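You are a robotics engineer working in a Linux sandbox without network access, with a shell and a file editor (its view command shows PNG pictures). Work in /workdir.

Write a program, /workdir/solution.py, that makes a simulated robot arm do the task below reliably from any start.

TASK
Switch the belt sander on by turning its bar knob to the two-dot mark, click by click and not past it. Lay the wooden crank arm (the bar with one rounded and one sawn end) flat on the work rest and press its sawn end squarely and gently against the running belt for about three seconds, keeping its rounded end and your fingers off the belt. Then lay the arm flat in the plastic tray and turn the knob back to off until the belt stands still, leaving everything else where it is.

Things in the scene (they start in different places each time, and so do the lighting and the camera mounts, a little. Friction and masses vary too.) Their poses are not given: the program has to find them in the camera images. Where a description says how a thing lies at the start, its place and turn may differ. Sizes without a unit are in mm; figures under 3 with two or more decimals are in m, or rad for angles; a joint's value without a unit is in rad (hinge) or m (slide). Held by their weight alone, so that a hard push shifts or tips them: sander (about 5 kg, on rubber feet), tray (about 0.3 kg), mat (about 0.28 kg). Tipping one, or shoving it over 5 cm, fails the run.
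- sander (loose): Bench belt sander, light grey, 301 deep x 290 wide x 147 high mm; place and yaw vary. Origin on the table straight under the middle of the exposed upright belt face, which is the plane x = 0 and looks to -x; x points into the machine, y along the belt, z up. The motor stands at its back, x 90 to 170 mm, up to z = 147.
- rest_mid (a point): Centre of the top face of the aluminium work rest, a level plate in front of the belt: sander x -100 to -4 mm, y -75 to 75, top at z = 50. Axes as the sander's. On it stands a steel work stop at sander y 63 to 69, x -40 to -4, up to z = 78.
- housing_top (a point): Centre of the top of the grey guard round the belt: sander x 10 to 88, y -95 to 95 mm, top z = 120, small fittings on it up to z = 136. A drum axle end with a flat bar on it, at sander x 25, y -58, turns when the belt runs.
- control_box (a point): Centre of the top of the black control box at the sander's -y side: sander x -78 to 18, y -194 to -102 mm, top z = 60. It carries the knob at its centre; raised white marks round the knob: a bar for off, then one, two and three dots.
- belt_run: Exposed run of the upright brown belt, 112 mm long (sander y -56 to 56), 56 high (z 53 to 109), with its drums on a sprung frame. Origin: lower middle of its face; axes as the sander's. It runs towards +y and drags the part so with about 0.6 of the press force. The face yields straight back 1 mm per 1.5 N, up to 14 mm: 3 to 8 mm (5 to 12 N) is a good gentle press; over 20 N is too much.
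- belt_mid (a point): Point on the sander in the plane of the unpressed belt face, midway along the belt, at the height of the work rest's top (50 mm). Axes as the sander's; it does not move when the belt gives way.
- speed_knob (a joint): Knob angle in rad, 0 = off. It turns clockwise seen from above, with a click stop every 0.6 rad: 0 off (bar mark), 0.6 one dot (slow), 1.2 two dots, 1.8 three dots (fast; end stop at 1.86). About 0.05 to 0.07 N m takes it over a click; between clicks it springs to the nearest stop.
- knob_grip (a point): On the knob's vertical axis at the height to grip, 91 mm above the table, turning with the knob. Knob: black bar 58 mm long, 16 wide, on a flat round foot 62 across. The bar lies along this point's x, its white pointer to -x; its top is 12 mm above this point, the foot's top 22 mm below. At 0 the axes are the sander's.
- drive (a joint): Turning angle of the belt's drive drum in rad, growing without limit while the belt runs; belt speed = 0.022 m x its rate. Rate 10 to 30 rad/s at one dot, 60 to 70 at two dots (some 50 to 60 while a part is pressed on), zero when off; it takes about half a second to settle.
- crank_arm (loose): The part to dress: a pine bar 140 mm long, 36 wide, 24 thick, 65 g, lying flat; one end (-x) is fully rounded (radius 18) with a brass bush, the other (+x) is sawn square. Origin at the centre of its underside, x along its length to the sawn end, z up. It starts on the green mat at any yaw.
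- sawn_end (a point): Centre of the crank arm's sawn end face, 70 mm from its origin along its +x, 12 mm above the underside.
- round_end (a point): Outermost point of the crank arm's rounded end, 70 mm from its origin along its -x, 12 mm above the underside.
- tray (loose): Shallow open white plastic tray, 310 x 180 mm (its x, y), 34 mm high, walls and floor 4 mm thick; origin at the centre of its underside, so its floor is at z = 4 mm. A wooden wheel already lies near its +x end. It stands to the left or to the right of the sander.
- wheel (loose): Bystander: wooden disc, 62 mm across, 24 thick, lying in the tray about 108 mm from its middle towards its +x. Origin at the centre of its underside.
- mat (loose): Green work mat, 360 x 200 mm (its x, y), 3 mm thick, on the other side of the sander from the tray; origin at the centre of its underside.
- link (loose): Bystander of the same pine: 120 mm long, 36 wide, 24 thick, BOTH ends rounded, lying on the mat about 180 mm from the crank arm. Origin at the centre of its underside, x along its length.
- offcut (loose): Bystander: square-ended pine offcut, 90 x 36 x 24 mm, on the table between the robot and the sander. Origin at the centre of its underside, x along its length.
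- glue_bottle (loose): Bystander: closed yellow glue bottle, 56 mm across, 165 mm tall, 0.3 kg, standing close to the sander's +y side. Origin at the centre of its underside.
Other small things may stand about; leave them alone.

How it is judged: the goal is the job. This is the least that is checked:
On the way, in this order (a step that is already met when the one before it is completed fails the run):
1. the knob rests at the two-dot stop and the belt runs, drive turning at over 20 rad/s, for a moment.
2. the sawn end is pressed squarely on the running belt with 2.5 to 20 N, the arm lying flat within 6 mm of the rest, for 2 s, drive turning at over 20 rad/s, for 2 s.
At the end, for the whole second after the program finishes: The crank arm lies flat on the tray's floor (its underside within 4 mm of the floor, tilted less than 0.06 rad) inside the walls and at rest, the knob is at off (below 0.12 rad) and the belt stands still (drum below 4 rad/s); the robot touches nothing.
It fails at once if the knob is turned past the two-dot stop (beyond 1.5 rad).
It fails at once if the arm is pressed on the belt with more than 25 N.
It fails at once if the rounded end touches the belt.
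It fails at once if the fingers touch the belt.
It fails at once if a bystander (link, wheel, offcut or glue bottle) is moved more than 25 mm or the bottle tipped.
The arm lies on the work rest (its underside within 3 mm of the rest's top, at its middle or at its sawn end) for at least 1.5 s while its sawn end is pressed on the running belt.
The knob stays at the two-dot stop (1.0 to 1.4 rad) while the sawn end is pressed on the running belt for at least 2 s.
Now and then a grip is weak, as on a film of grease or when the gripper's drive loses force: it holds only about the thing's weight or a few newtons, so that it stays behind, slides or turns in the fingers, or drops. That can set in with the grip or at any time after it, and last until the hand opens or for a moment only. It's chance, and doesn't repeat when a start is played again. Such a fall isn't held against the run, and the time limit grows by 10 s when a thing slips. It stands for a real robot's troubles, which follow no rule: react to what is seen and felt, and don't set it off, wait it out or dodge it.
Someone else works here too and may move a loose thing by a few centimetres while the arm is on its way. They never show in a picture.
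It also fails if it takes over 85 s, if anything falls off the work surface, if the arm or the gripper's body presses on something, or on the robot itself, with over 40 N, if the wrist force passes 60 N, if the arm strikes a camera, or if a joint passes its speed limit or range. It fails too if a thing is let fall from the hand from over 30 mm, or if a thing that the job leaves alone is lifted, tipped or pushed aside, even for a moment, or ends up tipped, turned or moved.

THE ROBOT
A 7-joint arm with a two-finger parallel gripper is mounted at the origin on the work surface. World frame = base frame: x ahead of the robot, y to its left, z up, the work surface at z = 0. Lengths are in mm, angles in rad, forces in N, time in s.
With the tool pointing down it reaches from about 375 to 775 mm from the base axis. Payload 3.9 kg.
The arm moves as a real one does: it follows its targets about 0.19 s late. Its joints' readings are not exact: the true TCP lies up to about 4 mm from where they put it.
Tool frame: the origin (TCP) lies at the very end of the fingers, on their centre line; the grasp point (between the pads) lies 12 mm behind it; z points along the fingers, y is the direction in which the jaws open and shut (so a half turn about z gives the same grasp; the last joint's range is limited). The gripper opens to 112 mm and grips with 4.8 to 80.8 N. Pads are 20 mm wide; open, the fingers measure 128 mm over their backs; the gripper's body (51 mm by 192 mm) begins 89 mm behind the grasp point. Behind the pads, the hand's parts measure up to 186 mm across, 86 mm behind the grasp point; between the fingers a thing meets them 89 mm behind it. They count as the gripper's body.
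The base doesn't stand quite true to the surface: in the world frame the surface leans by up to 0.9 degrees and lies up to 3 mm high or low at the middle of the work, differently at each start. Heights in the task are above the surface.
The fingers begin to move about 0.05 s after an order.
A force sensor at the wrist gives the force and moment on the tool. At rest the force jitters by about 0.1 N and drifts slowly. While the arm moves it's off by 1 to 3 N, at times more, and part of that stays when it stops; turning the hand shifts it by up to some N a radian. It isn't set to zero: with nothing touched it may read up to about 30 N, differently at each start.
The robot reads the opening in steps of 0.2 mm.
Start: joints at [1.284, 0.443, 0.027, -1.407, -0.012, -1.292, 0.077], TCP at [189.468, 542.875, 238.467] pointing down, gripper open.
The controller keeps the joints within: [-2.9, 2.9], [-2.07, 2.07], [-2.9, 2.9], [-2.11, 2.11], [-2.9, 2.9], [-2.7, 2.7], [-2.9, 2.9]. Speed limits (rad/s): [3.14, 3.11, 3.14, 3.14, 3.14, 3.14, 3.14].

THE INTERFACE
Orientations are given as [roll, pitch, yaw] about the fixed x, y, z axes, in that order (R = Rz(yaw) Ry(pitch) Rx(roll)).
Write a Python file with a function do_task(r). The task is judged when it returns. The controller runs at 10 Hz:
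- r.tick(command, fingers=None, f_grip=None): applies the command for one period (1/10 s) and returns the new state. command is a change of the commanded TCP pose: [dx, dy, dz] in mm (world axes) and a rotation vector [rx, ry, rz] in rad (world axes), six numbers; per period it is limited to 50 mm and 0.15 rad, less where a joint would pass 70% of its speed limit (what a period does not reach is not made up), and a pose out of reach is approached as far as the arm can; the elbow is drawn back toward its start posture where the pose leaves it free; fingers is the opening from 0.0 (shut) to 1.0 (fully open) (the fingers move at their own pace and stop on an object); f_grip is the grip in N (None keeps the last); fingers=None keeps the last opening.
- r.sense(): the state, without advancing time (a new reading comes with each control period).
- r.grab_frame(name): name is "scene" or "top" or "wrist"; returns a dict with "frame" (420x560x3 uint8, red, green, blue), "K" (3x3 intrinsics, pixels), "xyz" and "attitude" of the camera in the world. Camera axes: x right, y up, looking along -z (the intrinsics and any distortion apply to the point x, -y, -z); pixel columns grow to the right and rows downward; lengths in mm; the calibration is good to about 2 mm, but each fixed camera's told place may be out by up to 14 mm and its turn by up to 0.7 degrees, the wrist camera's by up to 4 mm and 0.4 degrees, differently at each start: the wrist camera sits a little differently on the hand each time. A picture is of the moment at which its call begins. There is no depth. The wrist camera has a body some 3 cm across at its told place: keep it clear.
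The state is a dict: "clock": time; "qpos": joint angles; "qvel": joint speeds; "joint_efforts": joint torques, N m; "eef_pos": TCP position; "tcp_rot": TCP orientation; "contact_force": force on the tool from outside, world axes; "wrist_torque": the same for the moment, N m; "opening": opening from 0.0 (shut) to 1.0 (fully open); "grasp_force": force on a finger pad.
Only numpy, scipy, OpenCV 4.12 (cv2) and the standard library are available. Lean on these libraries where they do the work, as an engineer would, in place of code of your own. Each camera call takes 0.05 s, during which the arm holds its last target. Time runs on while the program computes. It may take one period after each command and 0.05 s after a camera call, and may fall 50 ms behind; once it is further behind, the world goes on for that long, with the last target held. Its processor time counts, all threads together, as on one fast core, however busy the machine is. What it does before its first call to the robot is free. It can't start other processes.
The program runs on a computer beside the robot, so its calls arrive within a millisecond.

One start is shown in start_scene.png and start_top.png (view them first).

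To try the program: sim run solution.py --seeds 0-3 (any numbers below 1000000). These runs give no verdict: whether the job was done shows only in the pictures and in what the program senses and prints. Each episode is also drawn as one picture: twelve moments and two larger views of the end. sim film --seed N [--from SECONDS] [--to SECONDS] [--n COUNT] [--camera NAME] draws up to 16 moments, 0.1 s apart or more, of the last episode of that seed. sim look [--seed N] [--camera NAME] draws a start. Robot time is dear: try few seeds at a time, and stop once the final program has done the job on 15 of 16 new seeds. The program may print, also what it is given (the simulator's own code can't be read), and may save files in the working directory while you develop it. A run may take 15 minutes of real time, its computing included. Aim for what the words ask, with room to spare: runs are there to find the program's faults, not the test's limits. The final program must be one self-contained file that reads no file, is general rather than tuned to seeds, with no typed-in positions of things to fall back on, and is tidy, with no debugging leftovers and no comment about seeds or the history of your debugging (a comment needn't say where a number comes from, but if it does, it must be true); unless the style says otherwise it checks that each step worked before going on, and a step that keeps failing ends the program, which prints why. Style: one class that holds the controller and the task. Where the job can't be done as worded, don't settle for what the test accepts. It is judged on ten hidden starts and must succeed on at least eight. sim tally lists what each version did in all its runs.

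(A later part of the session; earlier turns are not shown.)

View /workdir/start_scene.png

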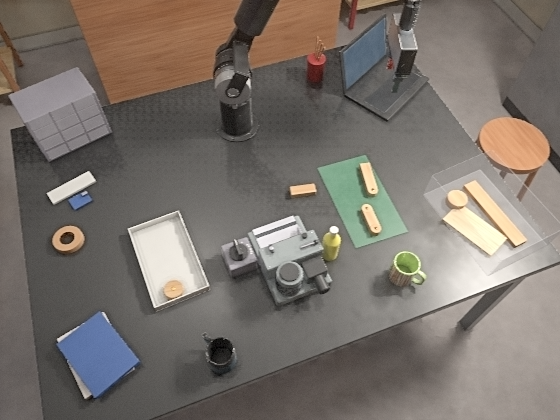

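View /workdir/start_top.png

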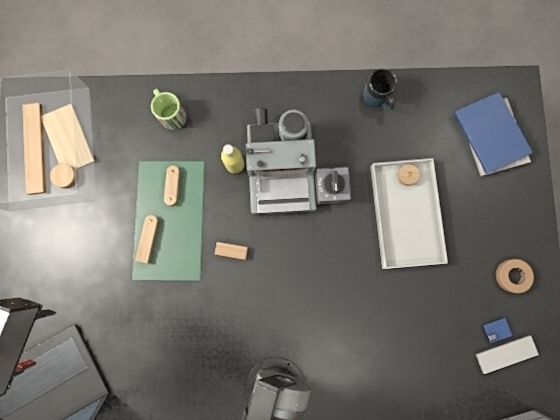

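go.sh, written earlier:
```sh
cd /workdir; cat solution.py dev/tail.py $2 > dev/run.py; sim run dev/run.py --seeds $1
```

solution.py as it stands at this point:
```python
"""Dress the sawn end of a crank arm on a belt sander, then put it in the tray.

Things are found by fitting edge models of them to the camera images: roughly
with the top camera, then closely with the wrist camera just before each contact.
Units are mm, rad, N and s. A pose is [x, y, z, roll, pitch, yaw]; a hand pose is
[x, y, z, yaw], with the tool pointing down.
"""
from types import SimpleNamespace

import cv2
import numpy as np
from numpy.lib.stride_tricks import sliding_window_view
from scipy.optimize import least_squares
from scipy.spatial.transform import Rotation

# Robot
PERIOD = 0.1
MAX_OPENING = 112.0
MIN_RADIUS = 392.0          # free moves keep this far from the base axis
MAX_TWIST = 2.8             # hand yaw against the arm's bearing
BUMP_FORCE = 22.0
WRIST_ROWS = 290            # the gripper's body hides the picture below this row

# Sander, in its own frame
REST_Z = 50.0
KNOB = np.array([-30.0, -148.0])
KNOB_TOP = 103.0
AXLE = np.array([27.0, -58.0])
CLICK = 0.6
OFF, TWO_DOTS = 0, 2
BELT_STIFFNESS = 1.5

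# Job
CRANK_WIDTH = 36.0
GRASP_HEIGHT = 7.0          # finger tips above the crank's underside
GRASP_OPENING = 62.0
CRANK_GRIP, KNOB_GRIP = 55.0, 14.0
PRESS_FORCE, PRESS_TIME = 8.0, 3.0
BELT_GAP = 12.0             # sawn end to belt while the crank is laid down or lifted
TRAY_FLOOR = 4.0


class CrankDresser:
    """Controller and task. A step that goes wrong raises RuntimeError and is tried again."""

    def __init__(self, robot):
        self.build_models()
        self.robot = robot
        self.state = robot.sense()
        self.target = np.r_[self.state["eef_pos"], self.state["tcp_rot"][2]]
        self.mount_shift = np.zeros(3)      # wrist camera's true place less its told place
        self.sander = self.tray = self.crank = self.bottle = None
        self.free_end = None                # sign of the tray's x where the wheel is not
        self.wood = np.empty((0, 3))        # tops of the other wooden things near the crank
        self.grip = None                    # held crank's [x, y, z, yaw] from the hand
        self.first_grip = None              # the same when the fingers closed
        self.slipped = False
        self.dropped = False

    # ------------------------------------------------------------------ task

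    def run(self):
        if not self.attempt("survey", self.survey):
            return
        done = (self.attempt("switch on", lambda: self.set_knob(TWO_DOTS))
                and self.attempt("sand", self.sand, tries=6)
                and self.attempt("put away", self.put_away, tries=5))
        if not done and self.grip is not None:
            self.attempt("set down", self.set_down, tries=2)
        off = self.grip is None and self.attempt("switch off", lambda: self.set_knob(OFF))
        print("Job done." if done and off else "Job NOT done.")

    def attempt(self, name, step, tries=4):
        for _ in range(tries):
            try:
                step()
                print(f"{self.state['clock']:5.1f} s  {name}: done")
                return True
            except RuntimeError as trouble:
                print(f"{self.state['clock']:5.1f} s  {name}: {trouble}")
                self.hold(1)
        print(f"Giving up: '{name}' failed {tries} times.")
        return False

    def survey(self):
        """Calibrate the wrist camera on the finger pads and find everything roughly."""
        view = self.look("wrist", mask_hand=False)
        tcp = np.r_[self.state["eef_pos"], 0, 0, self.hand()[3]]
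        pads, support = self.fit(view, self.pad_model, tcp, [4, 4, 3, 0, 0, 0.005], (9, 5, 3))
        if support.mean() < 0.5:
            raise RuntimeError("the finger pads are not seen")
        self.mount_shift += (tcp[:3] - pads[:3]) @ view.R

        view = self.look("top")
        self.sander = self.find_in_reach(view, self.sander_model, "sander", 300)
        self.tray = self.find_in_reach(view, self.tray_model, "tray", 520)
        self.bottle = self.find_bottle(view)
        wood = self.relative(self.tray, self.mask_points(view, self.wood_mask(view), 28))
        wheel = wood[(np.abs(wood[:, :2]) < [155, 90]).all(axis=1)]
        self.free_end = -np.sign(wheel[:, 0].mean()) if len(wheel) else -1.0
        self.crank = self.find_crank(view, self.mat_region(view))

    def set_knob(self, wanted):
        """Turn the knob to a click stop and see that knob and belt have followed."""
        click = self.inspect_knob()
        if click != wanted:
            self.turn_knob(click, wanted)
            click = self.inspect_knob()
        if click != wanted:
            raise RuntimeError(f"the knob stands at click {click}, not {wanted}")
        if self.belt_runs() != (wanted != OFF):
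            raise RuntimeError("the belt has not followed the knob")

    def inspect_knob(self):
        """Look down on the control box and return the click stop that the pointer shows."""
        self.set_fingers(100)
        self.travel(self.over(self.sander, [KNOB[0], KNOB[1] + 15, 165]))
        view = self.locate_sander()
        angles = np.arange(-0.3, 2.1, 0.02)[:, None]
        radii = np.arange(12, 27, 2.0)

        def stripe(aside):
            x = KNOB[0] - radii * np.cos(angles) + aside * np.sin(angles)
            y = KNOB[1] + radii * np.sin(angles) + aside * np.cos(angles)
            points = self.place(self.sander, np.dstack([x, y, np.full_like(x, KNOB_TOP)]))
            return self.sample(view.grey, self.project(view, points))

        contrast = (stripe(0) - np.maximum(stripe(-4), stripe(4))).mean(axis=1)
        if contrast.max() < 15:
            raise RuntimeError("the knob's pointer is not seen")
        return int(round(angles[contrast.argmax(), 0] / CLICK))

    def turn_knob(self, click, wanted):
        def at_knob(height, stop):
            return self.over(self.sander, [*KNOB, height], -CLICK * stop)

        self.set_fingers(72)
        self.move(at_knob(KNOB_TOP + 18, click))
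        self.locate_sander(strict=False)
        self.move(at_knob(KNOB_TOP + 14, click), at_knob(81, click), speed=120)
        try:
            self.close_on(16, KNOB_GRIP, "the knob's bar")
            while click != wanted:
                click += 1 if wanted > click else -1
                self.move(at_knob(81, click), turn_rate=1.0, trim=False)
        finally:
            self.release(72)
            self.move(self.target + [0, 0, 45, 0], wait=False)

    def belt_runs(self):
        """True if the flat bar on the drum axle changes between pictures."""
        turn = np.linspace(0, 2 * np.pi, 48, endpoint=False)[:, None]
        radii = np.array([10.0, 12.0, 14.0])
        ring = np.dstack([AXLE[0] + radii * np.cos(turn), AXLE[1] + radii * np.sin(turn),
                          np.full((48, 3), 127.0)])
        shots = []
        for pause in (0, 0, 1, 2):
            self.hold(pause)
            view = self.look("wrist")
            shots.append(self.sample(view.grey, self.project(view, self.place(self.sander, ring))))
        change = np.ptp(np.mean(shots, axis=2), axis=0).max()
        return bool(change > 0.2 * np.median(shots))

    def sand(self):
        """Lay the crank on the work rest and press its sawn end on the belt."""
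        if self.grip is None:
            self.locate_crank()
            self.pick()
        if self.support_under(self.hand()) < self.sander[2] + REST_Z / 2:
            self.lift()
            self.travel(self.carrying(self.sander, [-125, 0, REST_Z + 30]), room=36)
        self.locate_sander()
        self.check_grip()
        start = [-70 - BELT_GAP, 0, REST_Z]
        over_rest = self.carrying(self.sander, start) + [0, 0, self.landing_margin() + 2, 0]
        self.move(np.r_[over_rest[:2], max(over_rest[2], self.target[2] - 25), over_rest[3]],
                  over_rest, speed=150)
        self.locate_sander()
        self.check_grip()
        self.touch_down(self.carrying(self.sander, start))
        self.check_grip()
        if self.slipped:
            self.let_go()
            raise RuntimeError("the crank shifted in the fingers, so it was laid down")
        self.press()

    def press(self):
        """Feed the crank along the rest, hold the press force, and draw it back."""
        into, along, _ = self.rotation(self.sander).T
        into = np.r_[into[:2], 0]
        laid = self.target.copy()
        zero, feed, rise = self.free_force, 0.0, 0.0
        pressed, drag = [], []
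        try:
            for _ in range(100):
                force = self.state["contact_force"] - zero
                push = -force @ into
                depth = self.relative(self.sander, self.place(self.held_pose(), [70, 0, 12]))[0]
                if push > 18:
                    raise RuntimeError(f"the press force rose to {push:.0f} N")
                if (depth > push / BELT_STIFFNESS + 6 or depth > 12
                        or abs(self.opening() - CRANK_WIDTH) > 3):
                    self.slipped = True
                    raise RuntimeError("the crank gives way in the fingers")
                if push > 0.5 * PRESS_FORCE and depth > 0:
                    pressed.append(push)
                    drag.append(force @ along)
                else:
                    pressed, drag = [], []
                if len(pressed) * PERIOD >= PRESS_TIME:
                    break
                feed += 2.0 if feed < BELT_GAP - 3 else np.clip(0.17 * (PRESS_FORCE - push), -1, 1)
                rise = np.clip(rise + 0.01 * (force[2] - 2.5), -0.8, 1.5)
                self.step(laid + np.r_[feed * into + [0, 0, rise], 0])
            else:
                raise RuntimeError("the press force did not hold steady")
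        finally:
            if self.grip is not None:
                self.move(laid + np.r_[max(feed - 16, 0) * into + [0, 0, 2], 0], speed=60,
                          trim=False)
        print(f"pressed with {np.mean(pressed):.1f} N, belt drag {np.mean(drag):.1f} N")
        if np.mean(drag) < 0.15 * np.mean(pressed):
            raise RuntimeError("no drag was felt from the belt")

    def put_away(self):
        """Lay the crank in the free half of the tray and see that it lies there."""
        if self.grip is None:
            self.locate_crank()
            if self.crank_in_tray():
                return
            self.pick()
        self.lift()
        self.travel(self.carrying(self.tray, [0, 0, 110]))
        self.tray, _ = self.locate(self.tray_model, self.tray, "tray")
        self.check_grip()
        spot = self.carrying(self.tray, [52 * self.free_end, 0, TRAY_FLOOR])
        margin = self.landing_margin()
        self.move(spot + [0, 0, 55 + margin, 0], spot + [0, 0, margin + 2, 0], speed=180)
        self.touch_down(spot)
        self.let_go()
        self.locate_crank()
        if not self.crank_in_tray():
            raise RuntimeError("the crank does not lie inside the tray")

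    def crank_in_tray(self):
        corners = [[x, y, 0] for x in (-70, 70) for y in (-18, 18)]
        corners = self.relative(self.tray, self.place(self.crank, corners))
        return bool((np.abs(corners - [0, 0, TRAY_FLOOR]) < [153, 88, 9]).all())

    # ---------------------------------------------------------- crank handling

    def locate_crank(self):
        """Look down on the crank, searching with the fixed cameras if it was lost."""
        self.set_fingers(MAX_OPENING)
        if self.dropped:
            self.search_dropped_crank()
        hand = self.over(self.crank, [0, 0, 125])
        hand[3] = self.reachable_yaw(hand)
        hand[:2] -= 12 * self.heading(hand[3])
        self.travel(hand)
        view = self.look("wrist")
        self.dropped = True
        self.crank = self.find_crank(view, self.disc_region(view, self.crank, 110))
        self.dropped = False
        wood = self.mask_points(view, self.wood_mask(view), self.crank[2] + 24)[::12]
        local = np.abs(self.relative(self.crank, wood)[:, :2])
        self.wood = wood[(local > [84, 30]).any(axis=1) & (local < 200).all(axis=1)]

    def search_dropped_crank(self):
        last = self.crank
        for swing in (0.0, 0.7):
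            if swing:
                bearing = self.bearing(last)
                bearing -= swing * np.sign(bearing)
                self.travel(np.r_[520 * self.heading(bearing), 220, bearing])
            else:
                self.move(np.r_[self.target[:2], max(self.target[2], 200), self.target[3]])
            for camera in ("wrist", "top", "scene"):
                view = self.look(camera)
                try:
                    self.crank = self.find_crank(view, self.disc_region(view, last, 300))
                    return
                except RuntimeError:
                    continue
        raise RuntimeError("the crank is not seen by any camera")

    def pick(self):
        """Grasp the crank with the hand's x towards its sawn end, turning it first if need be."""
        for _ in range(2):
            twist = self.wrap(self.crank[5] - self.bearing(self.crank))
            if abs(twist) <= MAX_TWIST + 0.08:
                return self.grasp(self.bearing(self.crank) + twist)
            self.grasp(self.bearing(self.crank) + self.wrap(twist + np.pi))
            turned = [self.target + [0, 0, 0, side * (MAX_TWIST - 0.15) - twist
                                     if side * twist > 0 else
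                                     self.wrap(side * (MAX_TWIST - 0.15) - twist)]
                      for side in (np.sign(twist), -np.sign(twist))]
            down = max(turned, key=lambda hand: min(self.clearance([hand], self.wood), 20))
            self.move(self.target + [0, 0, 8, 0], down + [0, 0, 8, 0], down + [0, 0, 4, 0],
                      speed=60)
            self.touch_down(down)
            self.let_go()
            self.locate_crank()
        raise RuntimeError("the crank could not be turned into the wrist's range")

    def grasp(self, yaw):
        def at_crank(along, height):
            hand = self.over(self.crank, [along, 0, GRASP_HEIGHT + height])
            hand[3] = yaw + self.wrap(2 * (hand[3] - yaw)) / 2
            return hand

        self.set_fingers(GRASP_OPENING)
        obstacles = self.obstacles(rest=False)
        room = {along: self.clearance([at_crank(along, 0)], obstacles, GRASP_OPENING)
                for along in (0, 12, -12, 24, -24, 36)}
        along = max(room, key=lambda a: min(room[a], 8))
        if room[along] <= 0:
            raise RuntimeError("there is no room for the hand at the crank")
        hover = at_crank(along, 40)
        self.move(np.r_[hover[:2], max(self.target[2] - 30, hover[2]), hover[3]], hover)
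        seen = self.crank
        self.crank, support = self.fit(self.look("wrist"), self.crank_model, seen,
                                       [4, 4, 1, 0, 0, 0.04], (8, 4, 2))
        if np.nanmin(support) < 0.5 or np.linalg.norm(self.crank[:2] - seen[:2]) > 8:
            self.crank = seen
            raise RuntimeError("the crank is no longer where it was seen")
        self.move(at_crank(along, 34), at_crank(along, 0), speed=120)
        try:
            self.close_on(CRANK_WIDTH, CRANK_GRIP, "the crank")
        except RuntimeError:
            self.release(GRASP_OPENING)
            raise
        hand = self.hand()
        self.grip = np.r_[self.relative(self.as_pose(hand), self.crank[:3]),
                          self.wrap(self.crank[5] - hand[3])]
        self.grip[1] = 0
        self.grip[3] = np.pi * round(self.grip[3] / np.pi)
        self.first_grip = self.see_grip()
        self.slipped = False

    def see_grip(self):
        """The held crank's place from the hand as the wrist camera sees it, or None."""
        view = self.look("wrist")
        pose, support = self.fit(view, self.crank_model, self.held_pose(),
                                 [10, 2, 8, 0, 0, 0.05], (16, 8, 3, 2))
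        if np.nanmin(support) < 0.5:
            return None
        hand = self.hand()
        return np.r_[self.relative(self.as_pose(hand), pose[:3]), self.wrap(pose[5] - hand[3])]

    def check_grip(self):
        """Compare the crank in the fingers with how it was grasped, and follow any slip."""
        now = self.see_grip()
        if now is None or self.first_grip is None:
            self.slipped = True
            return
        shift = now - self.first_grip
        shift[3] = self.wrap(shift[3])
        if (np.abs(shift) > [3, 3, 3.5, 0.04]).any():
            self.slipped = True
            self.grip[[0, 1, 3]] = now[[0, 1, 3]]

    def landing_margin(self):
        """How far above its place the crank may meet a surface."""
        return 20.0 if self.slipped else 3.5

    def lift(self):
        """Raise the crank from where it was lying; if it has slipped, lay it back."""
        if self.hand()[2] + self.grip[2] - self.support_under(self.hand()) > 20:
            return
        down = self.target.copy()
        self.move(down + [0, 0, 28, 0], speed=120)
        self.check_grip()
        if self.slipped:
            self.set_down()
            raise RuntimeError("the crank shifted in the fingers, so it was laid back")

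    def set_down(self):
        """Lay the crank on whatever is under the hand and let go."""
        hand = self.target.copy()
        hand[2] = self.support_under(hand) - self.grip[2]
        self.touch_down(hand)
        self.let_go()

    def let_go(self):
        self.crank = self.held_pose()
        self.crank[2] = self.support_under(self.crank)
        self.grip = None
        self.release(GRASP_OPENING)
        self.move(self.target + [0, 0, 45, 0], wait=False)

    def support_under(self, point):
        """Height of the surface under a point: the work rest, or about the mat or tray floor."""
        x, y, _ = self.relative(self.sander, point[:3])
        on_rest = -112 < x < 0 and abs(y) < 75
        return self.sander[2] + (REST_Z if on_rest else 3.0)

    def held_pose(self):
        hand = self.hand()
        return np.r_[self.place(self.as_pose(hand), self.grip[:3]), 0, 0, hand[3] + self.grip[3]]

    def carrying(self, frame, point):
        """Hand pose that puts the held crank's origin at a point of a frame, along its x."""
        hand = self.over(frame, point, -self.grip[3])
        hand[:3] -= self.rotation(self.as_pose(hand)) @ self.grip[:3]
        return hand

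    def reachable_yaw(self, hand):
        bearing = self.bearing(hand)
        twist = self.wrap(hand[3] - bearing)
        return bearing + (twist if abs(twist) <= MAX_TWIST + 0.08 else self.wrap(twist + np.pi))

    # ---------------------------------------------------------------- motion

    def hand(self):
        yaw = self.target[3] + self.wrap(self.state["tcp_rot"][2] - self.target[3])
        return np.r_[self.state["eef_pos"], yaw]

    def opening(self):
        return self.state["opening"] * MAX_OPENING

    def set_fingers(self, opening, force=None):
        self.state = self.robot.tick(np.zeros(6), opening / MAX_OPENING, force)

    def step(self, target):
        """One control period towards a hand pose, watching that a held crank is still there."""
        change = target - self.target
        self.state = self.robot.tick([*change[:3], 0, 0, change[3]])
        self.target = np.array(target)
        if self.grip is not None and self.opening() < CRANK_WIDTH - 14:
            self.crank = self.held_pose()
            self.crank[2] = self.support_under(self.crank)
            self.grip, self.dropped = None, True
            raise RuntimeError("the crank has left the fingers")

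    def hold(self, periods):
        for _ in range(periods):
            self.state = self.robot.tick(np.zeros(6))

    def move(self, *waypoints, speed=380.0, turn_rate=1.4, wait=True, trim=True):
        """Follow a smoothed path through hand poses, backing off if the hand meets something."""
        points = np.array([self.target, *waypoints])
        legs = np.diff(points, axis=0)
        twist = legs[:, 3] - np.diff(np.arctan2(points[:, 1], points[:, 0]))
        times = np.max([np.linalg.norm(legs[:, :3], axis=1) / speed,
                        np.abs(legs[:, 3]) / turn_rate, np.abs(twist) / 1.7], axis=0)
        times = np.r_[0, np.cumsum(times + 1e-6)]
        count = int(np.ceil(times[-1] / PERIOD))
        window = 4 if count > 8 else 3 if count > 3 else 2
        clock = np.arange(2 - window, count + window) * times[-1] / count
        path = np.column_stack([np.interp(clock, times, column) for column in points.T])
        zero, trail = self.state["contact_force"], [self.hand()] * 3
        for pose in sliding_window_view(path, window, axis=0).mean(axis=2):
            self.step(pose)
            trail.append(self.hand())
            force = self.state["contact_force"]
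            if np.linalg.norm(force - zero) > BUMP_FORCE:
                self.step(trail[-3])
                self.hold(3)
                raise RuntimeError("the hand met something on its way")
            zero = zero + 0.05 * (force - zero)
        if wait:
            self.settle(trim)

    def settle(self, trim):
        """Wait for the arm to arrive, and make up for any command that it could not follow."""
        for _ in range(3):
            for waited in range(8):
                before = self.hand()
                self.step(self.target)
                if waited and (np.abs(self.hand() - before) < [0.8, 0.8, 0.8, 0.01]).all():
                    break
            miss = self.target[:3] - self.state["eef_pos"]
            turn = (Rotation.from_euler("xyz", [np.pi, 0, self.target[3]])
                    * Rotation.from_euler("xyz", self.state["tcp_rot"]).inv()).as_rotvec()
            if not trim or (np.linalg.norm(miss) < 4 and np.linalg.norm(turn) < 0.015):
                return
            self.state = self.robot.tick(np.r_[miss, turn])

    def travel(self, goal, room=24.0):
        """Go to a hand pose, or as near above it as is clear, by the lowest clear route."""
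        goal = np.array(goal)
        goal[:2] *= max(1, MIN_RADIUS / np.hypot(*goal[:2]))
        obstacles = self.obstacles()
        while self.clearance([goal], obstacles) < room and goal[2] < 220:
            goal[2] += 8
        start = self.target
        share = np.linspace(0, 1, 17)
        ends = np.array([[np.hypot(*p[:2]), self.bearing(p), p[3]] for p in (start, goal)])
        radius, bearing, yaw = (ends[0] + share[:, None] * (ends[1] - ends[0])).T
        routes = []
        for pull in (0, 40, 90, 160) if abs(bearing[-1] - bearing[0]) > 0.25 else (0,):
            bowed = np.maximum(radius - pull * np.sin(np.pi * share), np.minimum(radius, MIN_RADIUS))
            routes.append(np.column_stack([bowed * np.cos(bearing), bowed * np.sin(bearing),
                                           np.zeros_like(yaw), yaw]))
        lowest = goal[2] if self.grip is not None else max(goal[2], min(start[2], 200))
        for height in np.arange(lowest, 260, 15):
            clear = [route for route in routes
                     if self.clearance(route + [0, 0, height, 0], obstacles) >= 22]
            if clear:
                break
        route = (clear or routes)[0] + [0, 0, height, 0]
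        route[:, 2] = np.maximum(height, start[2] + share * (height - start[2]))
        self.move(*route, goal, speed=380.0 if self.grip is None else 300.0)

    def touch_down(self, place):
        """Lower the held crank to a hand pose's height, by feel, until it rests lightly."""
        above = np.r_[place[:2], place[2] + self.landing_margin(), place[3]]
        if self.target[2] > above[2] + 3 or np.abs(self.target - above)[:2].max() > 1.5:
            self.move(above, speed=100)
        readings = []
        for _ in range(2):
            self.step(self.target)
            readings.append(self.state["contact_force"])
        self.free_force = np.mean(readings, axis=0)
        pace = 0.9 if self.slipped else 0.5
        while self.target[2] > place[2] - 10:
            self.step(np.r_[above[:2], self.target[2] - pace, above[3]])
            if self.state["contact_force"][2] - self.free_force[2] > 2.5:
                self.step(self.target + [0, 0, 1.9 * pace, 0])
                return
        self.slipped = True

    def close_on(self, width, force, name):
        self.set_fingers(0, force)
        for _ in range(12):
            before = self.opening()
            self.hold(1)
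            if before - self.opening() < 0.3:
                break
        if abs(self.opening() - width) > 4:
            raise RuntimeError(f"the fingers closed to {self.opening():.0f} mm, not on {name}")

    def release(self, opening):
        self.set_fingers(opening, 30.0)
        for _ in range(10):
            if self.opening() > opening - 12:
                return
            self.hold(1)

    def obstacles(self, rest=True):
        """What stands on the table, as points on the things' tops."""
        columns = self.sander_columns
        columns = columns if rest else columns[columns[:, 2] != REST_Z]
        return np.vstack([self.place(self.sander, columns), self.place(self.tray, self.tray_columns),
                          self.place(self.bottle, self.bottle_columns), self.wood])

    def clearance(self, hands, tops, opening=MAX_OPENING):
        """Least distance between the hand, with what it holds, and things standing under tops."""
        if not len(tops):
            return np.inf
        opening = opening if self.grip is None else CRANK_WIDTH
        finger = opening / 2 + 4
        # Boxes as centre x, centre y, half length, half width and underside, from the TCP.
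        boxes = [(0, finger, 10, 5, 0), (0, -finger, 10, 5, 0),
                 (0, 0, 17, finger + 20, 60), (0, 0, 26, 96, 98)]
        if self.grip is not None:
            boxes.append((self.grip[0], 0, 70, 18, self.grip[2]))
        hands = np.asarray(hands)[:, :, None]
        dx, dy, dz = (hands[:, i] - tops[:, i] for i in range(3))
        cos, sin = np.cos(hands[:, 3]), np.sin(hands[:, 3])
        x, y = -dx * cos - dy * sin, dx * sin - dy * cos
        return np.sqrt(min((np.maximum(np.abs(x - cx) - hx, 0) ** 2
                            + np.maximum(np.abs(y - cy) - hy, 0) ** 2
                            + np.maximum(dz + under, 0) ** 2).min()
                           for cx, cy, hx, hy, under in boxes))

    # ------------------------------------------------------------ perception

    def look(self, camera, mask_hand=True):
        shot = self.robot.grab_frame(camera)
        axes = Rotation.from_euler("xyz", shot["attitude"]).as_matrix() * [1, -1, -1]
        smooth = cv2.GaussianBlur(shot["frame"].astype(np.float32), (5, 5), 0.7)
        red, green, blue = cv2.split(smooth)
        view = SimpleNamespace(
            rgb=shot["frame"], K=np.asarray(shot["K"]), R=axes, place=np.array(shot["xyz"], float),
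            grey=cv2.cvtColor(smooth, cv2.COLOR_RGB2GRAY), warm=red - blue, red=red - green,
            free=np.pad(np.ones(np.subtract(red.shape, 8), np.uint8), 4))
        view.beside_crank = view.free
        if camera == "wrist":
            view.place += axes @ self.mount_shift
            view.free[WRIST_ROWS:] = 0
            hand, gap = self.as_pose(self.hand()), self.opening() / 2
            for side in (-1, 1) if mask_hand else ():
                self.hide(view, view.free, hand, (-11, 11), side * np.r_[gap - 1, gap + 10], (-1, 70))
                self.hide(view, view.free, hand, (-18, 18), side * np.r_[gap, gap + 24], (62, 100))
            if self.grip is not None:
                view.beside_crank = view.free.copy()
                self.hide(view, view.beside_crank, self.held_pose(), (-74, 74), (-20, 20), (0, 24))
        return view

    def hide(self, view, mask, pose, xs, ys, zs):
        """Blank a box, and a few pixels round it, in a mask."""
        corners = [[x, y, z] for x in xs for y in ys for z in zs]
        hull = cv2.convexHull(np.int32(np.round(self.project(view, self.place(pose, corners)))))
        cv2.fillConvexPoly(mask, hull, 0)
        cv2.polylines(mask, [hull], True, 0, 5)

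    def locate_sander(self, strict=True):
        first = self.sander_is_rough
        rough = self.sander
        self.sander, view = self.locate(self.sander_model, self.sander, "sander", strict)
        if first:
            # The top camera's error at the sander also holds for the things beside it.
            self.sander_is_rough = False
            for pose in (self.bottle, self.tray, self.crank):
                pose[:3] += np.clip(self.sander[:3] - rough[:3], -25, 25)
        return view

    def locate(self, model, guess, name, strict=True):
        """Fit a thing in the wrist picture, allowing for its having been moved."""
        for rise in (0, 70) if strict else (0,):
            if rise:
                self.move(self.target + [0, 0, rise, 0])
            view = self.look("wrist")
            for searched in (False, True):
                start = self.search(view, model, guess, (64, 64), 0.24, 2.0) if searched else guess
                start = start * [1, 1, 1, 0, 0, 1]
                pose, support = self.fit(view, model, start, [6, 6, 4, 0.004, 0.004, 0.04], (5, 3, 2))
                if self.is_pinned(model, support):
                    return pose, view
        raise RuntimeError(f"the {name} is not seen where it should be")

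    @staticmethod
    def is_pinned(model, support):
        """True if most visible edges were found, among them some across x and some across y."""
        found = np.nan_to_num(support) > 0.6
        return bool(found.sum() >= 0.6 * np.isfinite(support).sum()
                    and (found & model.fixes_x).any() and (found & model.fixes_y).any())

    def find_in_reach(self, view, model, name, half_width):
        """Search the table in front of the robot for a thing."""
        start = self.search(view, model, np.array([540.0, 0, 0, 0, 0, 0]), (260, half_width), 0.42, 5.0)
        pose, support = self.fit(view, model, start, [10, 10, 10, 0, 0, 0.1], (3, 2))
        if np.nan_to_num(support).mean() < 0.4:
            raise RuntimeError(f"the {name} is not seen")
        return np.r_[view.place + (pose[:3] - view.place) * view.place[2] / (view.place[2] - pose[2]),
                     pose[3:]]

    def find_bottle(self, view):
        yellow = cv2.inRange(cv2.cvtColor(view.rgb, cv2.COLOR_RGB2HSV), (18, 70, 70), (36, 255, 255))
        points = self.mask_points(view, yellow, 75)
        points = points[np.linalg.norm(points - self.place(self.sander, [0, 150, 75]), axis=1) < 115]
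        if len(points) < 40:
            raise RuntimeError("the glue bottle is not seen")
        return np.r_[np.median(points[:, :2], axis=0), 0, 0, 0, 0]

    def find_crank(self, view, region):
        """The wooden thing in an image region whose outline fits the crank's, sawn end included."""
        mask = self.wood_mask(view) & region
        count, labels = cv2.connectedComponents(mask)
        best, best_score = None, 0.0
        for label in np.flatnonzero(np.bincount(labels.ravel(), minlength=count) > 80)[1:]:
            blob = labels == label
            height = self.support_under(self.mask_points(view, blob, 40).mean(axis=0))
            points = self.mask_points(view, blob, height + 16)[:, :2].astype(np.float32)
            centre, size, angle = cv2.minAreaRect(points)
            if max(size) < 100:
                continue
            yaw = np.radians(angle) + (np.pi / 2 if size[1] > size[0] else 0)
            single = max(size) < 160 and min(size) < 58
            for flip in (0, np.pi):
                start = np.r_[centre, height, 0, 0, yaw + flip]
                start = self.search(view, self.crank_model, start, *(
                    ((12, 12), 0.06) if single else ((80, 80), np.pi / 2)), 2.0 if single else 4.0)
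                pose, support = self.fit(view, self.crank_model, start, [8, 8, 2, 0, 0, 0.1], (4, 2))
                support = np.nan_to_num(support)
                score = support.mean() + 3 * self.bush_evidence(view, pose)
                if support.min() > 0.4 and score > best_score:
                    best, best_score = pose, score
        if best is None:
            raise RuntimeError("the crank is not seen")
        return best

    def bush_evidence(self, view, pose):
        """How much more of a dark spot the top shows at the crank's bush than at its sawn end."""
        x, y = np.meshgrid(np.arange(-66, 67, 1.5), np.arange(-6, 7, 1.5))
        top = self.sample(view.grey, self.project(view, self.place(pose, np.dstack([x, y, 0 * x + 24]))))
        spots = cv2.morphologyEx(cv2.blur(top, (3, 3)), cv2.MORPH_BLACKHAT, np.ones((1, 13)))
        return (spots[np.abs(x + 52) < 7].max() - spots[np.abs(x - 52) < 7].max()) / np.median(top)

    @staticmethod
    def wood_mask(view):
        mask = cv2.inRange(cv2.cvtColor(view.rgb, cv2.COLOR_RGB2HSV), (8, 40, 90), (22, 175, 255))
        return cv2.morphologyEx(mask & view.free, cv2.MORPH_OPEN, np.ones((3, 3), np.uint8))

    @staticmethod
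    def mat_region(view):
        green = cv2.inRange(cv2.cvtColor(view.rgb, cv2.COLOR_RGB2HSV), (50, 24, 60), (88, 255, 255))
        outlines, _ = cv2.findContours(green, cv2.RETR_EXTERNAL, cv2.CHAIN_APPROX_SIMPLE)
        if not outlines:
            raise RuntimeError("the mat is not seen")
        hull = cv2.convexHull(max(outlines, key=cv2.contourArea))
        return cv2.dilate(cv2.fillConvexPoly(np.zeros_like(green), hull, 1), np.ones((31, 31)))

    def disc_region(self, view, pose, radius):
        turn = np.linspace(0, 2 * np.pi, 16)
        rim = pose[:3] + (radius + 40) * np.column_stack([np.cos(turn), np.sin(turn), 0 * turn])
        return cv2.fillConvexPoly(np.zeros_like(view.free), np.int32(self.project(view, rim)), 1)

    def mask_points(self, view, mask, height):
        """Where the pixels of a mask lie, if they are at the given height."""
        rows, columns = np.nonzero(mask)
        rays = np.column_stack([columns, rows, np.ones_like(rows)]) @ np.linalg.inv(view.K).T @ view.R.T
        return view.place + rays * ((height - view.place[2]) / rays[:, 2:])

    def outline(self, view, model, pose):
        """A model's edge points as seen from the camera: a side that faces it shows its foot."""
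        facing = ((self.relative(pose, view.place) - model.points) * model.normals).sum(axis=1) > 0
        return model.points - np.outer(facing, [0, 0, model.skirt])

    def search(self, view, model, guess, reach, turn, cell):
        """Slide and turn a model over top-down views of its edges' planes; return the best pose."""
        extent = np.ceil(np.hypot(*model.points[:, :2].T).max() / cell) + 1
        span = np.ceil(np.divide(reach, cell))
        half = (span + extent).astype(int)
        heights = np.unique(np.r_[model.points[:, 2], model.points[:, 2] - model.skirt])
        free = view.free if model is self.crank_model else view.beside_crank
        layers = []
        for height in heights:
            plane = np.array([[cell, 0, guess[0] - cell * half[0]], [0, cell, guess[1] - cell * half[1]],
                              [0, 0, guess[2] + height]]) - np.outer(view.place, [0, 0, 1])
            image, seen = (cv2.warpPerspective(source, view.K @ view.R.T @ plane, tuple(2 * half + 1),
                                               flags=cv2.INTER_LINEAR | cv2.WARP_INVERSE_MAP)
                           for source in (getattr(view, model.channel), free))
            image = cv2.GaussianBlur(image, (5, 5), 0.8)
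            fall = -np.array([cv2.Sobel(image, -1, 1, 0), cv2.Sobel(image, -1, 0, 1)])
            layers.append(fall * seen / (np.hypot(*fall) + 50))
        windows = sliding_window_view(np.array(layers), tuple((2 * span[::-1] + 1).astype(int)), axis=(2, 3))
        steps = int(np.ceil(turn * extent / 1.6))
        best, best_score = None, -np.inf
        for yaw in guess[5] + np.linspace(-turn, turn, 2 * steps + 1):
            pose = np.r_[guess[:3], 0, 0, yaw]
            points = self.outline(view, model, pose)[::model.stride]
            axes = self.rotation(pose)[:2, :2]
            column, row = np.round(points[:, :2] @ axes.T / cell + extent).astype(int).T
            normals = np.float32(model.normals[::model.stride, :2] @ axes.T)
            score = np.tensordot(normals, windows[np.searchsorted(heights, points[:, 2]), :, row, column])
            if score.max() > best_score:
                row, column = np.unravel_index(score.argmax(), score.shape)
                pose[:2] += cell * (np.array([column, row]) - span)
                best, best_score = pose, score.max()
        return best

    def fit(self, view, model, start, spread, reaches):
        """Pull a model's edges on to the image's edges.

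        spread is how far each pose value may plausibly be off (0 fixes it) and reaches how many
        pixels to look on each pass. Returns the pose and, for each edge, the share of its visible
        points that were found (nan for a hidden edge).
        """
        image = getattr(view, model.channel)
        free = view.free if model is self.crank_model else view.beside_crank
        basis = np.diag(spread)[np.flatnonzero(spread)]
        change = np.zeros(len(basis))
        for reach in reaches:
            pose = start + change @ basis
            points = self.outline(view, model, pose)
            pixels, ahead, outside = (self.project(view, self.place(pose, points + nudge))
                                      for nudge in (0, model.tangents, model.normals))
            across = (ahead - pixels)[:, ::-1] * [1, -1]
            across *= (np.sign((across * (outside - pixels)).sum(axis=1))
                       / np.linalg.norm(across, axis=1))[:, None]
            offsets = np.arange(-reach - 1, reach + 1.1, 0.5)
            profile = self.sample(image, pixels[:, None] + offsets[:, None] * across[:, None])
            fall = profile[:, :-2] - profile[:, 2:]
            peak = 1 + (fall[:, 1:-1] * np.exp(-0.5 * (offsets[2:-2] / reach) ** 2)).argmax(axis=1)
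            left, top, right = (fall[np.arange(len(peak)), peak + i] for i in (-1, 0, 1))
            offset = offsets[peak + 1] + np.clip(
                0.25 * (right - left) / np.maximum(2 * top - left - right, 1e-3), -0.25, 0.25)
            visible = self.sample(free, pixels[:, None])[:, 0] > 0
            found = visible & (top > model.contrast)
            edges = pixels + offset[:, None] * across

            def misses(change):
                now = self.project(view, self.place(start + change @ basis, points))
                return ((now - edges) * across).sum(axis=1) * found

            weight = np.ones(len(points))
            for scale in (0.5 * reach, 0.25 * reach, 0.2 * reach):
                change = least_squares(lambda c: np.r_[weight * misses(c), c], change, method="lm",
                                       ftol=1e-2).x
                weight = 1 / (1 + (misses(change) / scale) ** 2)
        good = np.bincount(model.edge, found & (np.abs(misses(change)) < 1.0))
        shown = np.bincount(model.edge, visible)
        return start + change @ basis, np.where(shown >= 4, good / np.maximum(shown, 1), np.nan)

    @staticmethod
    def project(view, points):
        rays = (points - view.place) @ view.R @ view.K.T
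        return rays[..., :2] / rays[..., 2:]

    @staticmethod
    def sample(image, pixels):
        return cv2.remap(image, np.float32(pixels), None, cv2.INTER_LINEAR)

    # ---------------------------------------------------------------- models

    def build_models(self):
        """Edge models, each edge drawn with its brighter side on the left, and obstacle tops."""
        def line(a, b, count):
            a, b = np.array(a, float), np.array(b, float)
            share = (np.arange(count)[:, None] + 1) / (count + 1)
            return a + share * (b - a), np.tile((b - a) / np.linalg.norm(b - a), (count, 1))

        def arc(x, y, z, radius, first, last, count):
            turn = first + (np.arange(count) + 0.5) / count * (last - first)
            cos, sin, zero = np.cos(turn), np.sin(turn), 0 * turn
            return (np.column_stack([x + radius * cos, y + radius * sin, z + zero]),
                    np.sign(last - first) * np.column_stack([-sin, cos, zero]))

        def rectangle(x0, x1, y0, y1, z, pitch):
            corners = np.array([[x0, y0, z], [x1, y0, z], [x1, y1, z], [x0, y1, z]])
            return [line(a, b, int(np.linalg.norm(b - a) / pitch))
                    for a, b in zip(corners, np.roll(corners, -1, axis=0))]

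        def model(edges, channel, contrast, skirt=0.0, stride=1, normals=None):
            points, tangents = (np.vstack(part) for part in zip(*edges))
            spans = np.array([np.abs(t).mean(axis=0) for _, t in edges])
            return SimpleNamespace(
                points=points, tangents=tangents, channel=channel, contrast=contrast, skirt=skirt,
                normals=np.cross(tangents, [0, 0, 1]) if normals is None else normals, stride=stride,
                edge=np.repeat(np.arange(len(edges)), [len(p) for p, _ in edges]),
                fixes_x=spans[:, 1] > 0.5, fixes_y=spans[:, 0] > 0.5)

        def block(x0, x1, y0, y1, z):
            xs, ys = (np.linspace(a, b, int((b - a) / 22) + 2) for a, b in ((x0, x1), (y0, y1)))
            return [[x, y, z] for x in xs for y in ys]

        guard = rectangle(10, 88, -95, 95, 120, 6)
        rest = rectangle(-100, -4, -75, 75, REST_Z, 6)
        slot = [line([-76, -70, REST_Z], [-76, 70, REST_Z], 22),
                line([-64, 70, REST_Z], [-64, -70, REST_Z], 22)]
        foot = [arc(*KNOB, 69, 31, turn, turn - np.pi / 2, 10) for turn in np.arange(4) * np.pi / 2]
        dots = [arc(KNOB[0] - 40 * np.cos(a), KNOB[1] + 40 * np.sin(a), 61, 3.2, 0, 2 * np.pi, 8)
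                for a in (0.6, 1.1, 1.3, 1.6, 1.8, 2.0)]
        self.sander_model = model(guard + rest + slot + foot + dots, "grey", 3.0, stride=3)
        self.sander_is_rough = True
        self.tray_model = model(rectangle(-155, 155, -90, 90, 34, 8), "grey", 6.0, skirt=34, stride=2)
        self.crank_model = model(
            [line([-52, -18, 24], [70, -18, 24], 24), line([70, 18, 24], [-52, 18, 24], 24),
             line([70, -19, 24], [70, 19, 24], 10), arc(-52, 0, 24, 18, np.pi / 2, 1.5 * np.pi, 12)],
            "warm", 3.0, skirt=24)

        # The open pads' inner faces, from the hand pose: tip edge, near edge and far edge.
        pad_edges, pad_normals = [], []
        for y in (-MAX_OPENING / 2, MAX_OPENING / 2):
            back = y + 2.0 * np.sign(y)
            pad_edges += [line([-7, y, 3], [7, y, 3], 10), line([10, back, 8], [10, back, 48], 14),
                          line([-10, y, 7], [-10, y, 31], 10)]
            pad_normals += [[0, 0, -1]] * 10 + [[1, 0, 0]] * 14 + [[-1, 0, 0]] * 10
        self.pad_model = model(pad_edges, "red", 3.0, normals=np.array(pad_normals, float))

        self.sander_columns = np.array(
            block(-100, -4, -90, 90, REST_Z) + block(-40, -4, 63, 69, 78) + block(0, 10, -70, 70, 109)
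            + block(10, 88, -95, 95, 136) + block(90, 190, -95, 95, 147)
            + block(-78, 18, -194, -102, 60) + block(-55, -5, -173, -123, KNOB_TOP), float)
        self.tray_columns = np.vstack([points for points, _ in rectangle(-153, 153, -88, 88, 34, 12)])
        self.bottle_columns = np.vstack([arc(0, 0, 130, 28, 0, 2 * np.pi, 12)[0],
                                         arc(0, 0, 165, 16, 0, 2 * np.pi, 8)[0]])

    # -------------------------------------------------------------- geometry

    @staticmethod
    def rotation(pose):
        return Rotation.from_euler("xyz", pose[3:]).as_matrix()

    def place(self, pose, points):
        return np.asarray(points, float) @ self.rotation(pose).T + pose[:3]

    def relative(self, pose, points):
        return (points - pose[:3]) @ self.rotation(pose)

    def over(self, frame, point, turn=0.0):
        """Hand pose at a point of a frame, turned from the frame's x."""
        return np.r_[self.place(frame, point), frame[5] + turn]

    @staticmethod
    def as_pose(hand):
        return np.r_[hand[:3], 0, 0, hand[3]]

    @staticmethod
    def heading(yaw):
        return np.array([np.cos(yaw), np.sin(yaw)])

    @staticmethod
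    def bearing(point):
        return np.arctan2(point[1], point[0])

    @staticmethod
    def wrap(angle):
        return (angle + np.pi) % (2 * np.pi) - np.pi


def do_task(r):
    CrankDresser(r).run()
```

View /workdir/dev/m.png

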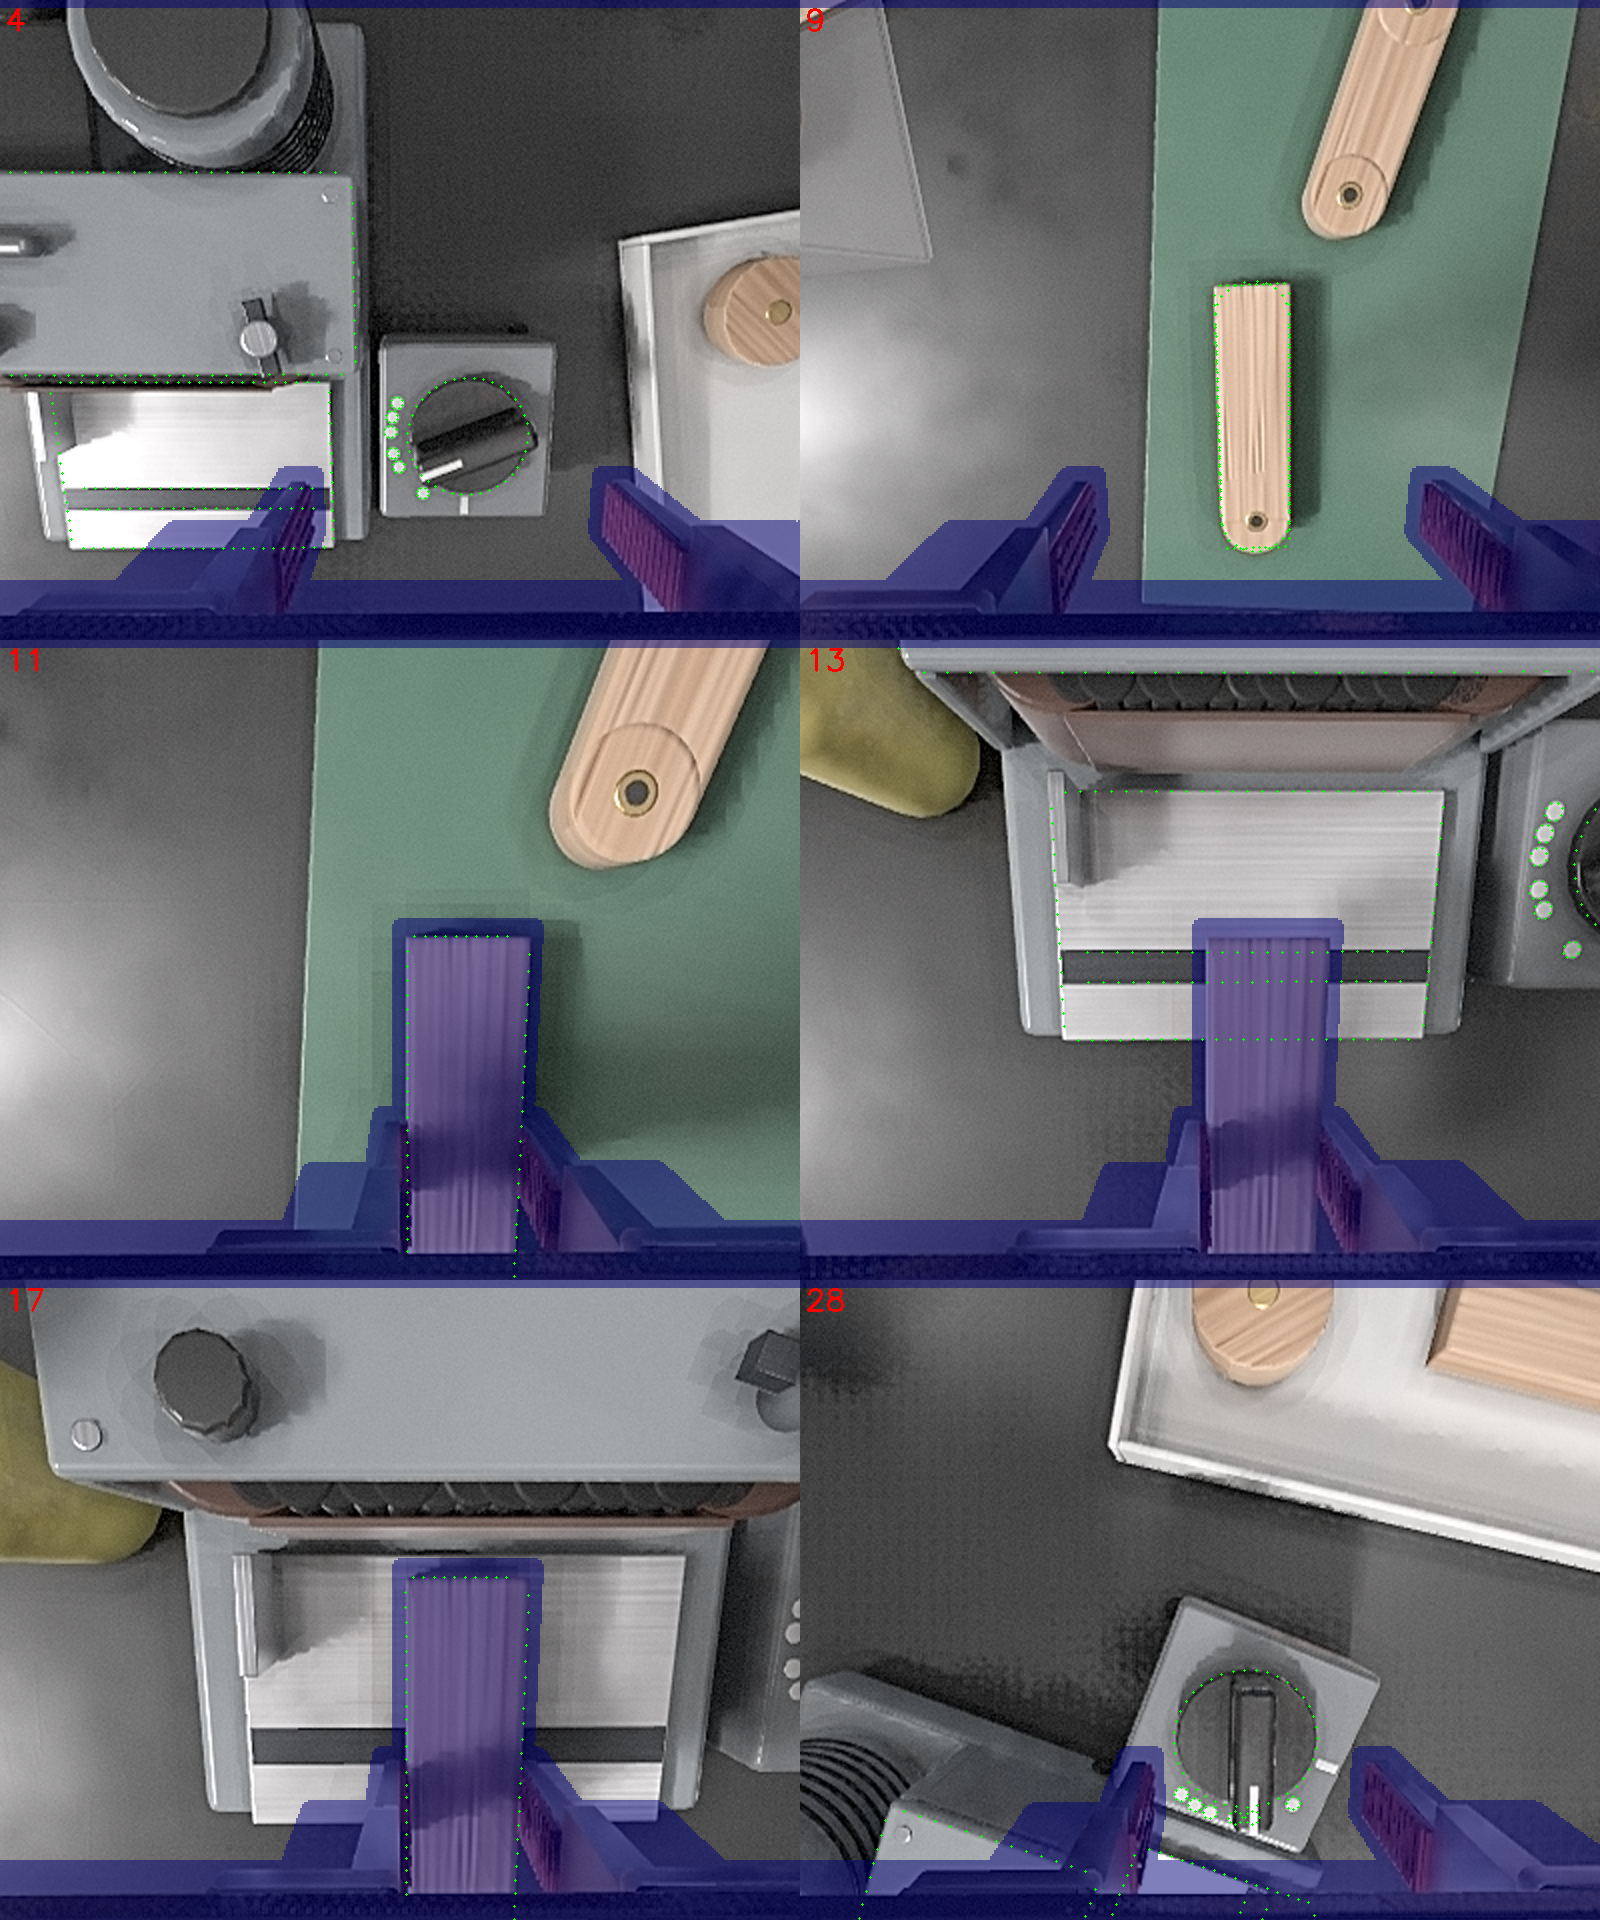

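```bash
cd /workdir; python3 - <<'E'
s=open('solution.py').read()
def rep(a,b):
    global s
    assert s.count(a)==1,(s.count(a),a)
    s=s.replace(a,b)
def between(a,b,new):
    global s
    i=s.index(a); j=s.index(b,i); s=s[:i]+new+s[j:]
between('    def turn_knob','    def belt_runs','''    def turn_knob(self, click, wanted):
        """Grip the bar and turn it one click at a time, yielding to any sideways or upward pull."""
        def at_knob(height):
            return self.over(self.sander, [*KNOB, height], -CLICK * click)

        self.set_fingers(72)
        self.move(at_knob(KNOB_TOP + 18))
        self.locate_sander(strict=False)
        self.move(at_knob(KNOB_TOP + 14), at_knob(81), speed=120)
        zero = self.state["contact_force"]
        try:
            self.close_on(16, KNOB_GRIP, "the knob's bar")
            self.target[2] += self.robot_nudge(self.hand()[2] - self.target[2])
            for _ in range(abs(wanted - click)):
                swing = 0.5 - 0.5 * np.cos(np.linspace(0, np.pi, 10)[1:])
                for yaw in self.target[3] - CLICK * np.sign(wanted - click) * np.r_[swing, 1, 1, 1, 1]:
                    give = np.clip(0.03 * (self.state["contact_force"] - zero), -0.4, 0.4)
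                    self.step(np.r_[self.target[:3] + give, yaw])
        finally:
            self.release(72)
            self.move(self.target + [0, 0, 45, 0], wait=False)

'''.replace('''            self.target[2] += self.robot_nudge(self.hand()[2] - self.target[2])
''','''            self.step(np.r_[self.target[:2], min(self.target[2], self.hand()[2]), self.target[3]])
'''))
between('    def press','    def put_away','''    def press(self):
        """Feed the crank along the rest, hold the press force, and draw it back."""
        into, along, _ = self.rotation(self.sander * [1, 1, 1, 0, 0, 1]).T
        laid = self.target.copy()
        level = self.hand()[2]
        pressed, drag = [], []
        try:
            for _ in range(80):
                force = self.state["contact_force"] - self.free_force
                push = -force @ into
                depth = self.relative(self.sander, self.place(self.held_pose(), [70, 0, 12]))[0]
                if push > 17:
                    raise RuntimeError(f"the press force rose to {push:.0f} N")
                if (depth > push / BELT_STIFFNESS + 6 or depth > 11
                        or abs(self.opening() - CRANK_WIDTH) > 3):
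                    self.slipped = True
                    raise RuntimeError("the crank gives way in the fingers")
                if push > 0.5 * PRESS_FORCE and depth > 0:
                    pressed.append(push)
                    drag.append(force @ along)
                else:
                    pressed, drag = [], []
                if len(pressed) * PERIOD >= PRESS_TIME:
                    break
                feed = np.clip(0.15 * (PRESS_FORCE - push), -1, 0.9) if depth > -1 else 0.9
                self.step(self.target + np.r_[feed * into[:2], self.rest_lightly(level), 0])
            else:
                raise RuntimeError("the press force did not hold steady")
        finally:
            if self.grip is not None:
                self.step(self.target + [0, 0, 1.5, 0])
                self.move(np.r_[laid[:2] - 2 * into[:2], level + 8, laid[3]], speed=40, trim=False)
        print(f"Pressed with {np.mean(pressed):.1f} N; the belt dragged with {np.mean(drag):.1f} N.")
        if np.mean(drag) < 0.15 * np.mean(pressed):
            raise RuntimeError("no drag was felt from the belt")

    def rest_lightly(self, level):
        """Change of height that keeps the crank bearing lightly on a surface met at this level."""
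        if self.hand()[2] > level + 0.6:
            return -0.15
        bearing = self.state["contact_force"][2] - self.free_force[2]
        return np.clip(0.05 * (bearing - REST_FORCE), -0.1, 0.8)

''')
rep('''                self.step(self.target + [0, 0, 1.9 * pace, 0])
                return
''','''                level = self.hand()[2]
                self.step(np.r_[above[:2], max(self.target[2] + 2 * pace, level), above[3]])
                for _ in range(3):
                    self.step(self.target + [0, 0, self.rest_lightly(level), 0])
                return
''')
rep('''        for _ in range(2):
            self.step(self.target)
            readings''','''        for _ in range(3):
            self.step(self.target)
            readings''')
rep("55.0, 14.0","55.0, 9.0")
rep("PRESS_FORCE, PRESS_TIME = 8.0, 3.0","PRESS_FORCE, PRESS_TIME = 8.5, 3.0\nREST_FORCE = 2.0            # with which the crank bears on the work rest")
rep("BELT_GAP = 12.0 ","BELT_GAP = 9.0  ")
rep("GRASP_HEIGHT = 7.0","GRASP_HEIGHT = 6.0")
rep("else 3.5","else 6.0")
rep("self.landing_margin() + 2, 0]","self.landing_margin(), 0]")
rep("spot + [0, 0, margin + 2, 0]","spot + [0, 0, margin, 0]")
rep("down + [0, 0, 8, 0], down + [0, 0, 4, 0],\n                      speed=60)","down + [0, 0, 8, 0], speed=60)")
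rep("self.step(self.target)\n                if waited and (np.abs(self.hand() - before) < [0.8, 0.8, 0.8, 0.01]).all():",
    "self.step(self.target)\n                if waited > 1 and (np.abs(self.hand() - before) < [0.8, 0.8, 0.8, 0.01]).all():")
rep("def move(self, *waypoints, speed=380.0, turn_rate=1.4, wait=True, trim=True)","def move(self, *waypoints, speed=380.0, wait=True, trim=True)")
rep("np.abs(legs[:, 3]) / turn_rate","np.abs(legs[:, 3]) / 1.4")
open('solution.py','w').write(s)
E
bash dev/go.sh 1-4
```

```text
seed 1: ran (63.53 s, 0.08 s of it while the program computed)
  peaks (forces smoothed over 0.04 s; joint_speed as a share of its limit): {'wrist_N': 26.94, 'joint_speed': 0.53}
  printed:
      0.0 s  survey: done
     11.9 s  switch on: done
     22.9 s  sand: the crank shifted in the fingers, so it was laid back
    Pressed with 7.8 N; the belt dragged with 4.6 N.
     39.4 s  sand: done
     47.6 s  put away: done
     51.9 s  switch off: the sander is not seen where it should be
     62.2 s  switch off: done
    Job done.
    tag 951 end 62.1833
seed 2: stopped at 85.00 s: out of time (85.0 s, 0.14 s of it while the program computed)
  peaks (forces smoothed over 0.04 s; joint_speed as a share of its limit): {'wrist_N': 26.2, 'joint_speed': 0.41}
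  printed:
      0.0 s  survey: done
     12.2 s  switch on: done
     42.2 s  sand: the crank shifted in the fingers, so it was laid down
    Pressed with 8.5 N; the belt dragged with 4.9 N.
     55.2 s  sand: done
     60.6 s  put away: the crank shifted in the fingers, so it was laid back
     69.6 s  put away: the crank shifted in the fingers, so it was laid back
     78.7 s  put away: the crank shifted in the fingers, so it was laid back
    tag 266 end 84.9417
seed 3: ran (47.51 s, 0.06 s of it while the program computed)
  peaks (forces smoothed over 0.04 s; joint_speed as a share of its limit): {'wrist_N': 18.34, 'joint_speed': 0.38}
  printed:
      0.0 s  survey: done
     12.2 s  switch on: done
     27.1 s  sand: the crank shifted in the fingers, so it was laid down
     28.3 s  sand: the crank is not seen
     30.4 s  sand: the crank is not seen
     32.6 s  sand: the crank is not seen
     34.4 s  sand: the crank is not seen
     36.2 s  sand: the crank is not seen
    Giving up: 'sand' failed 6 times.
     46.2 s  switch off: done
    Job NOT done.
    tag 3181 end 46.1583
seed 4: ran (48.53 s, 0.08 s of it while the program computed)
  peaks (forces smoothed over 0.04 s; joint_speed as a share of its limit): {'wrist_N': 16.51, 'joint_speed': 0.38}
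  printed:
      0.0 s  survey: done
     12.1 s  switch on: done
    Pressed with 7.6 N; the belt dragged with 4.0 N.
     28.6 s  sand: done
     36.6 s  put away: done
     47.2 s  switch off: done
    Job done.
    tag 8005 end 47.1833
seed 1 drawn, picture: /workdir/pics/film_10_1.png
seed 2 drawn, picture: /workdir/pics/film_10_2.png
seed 3 drawn, picture: /workdir/pics/film_10_3.png
seed 4 drawn, picture: /workdir/pics/film_10_4.png
4 run
```

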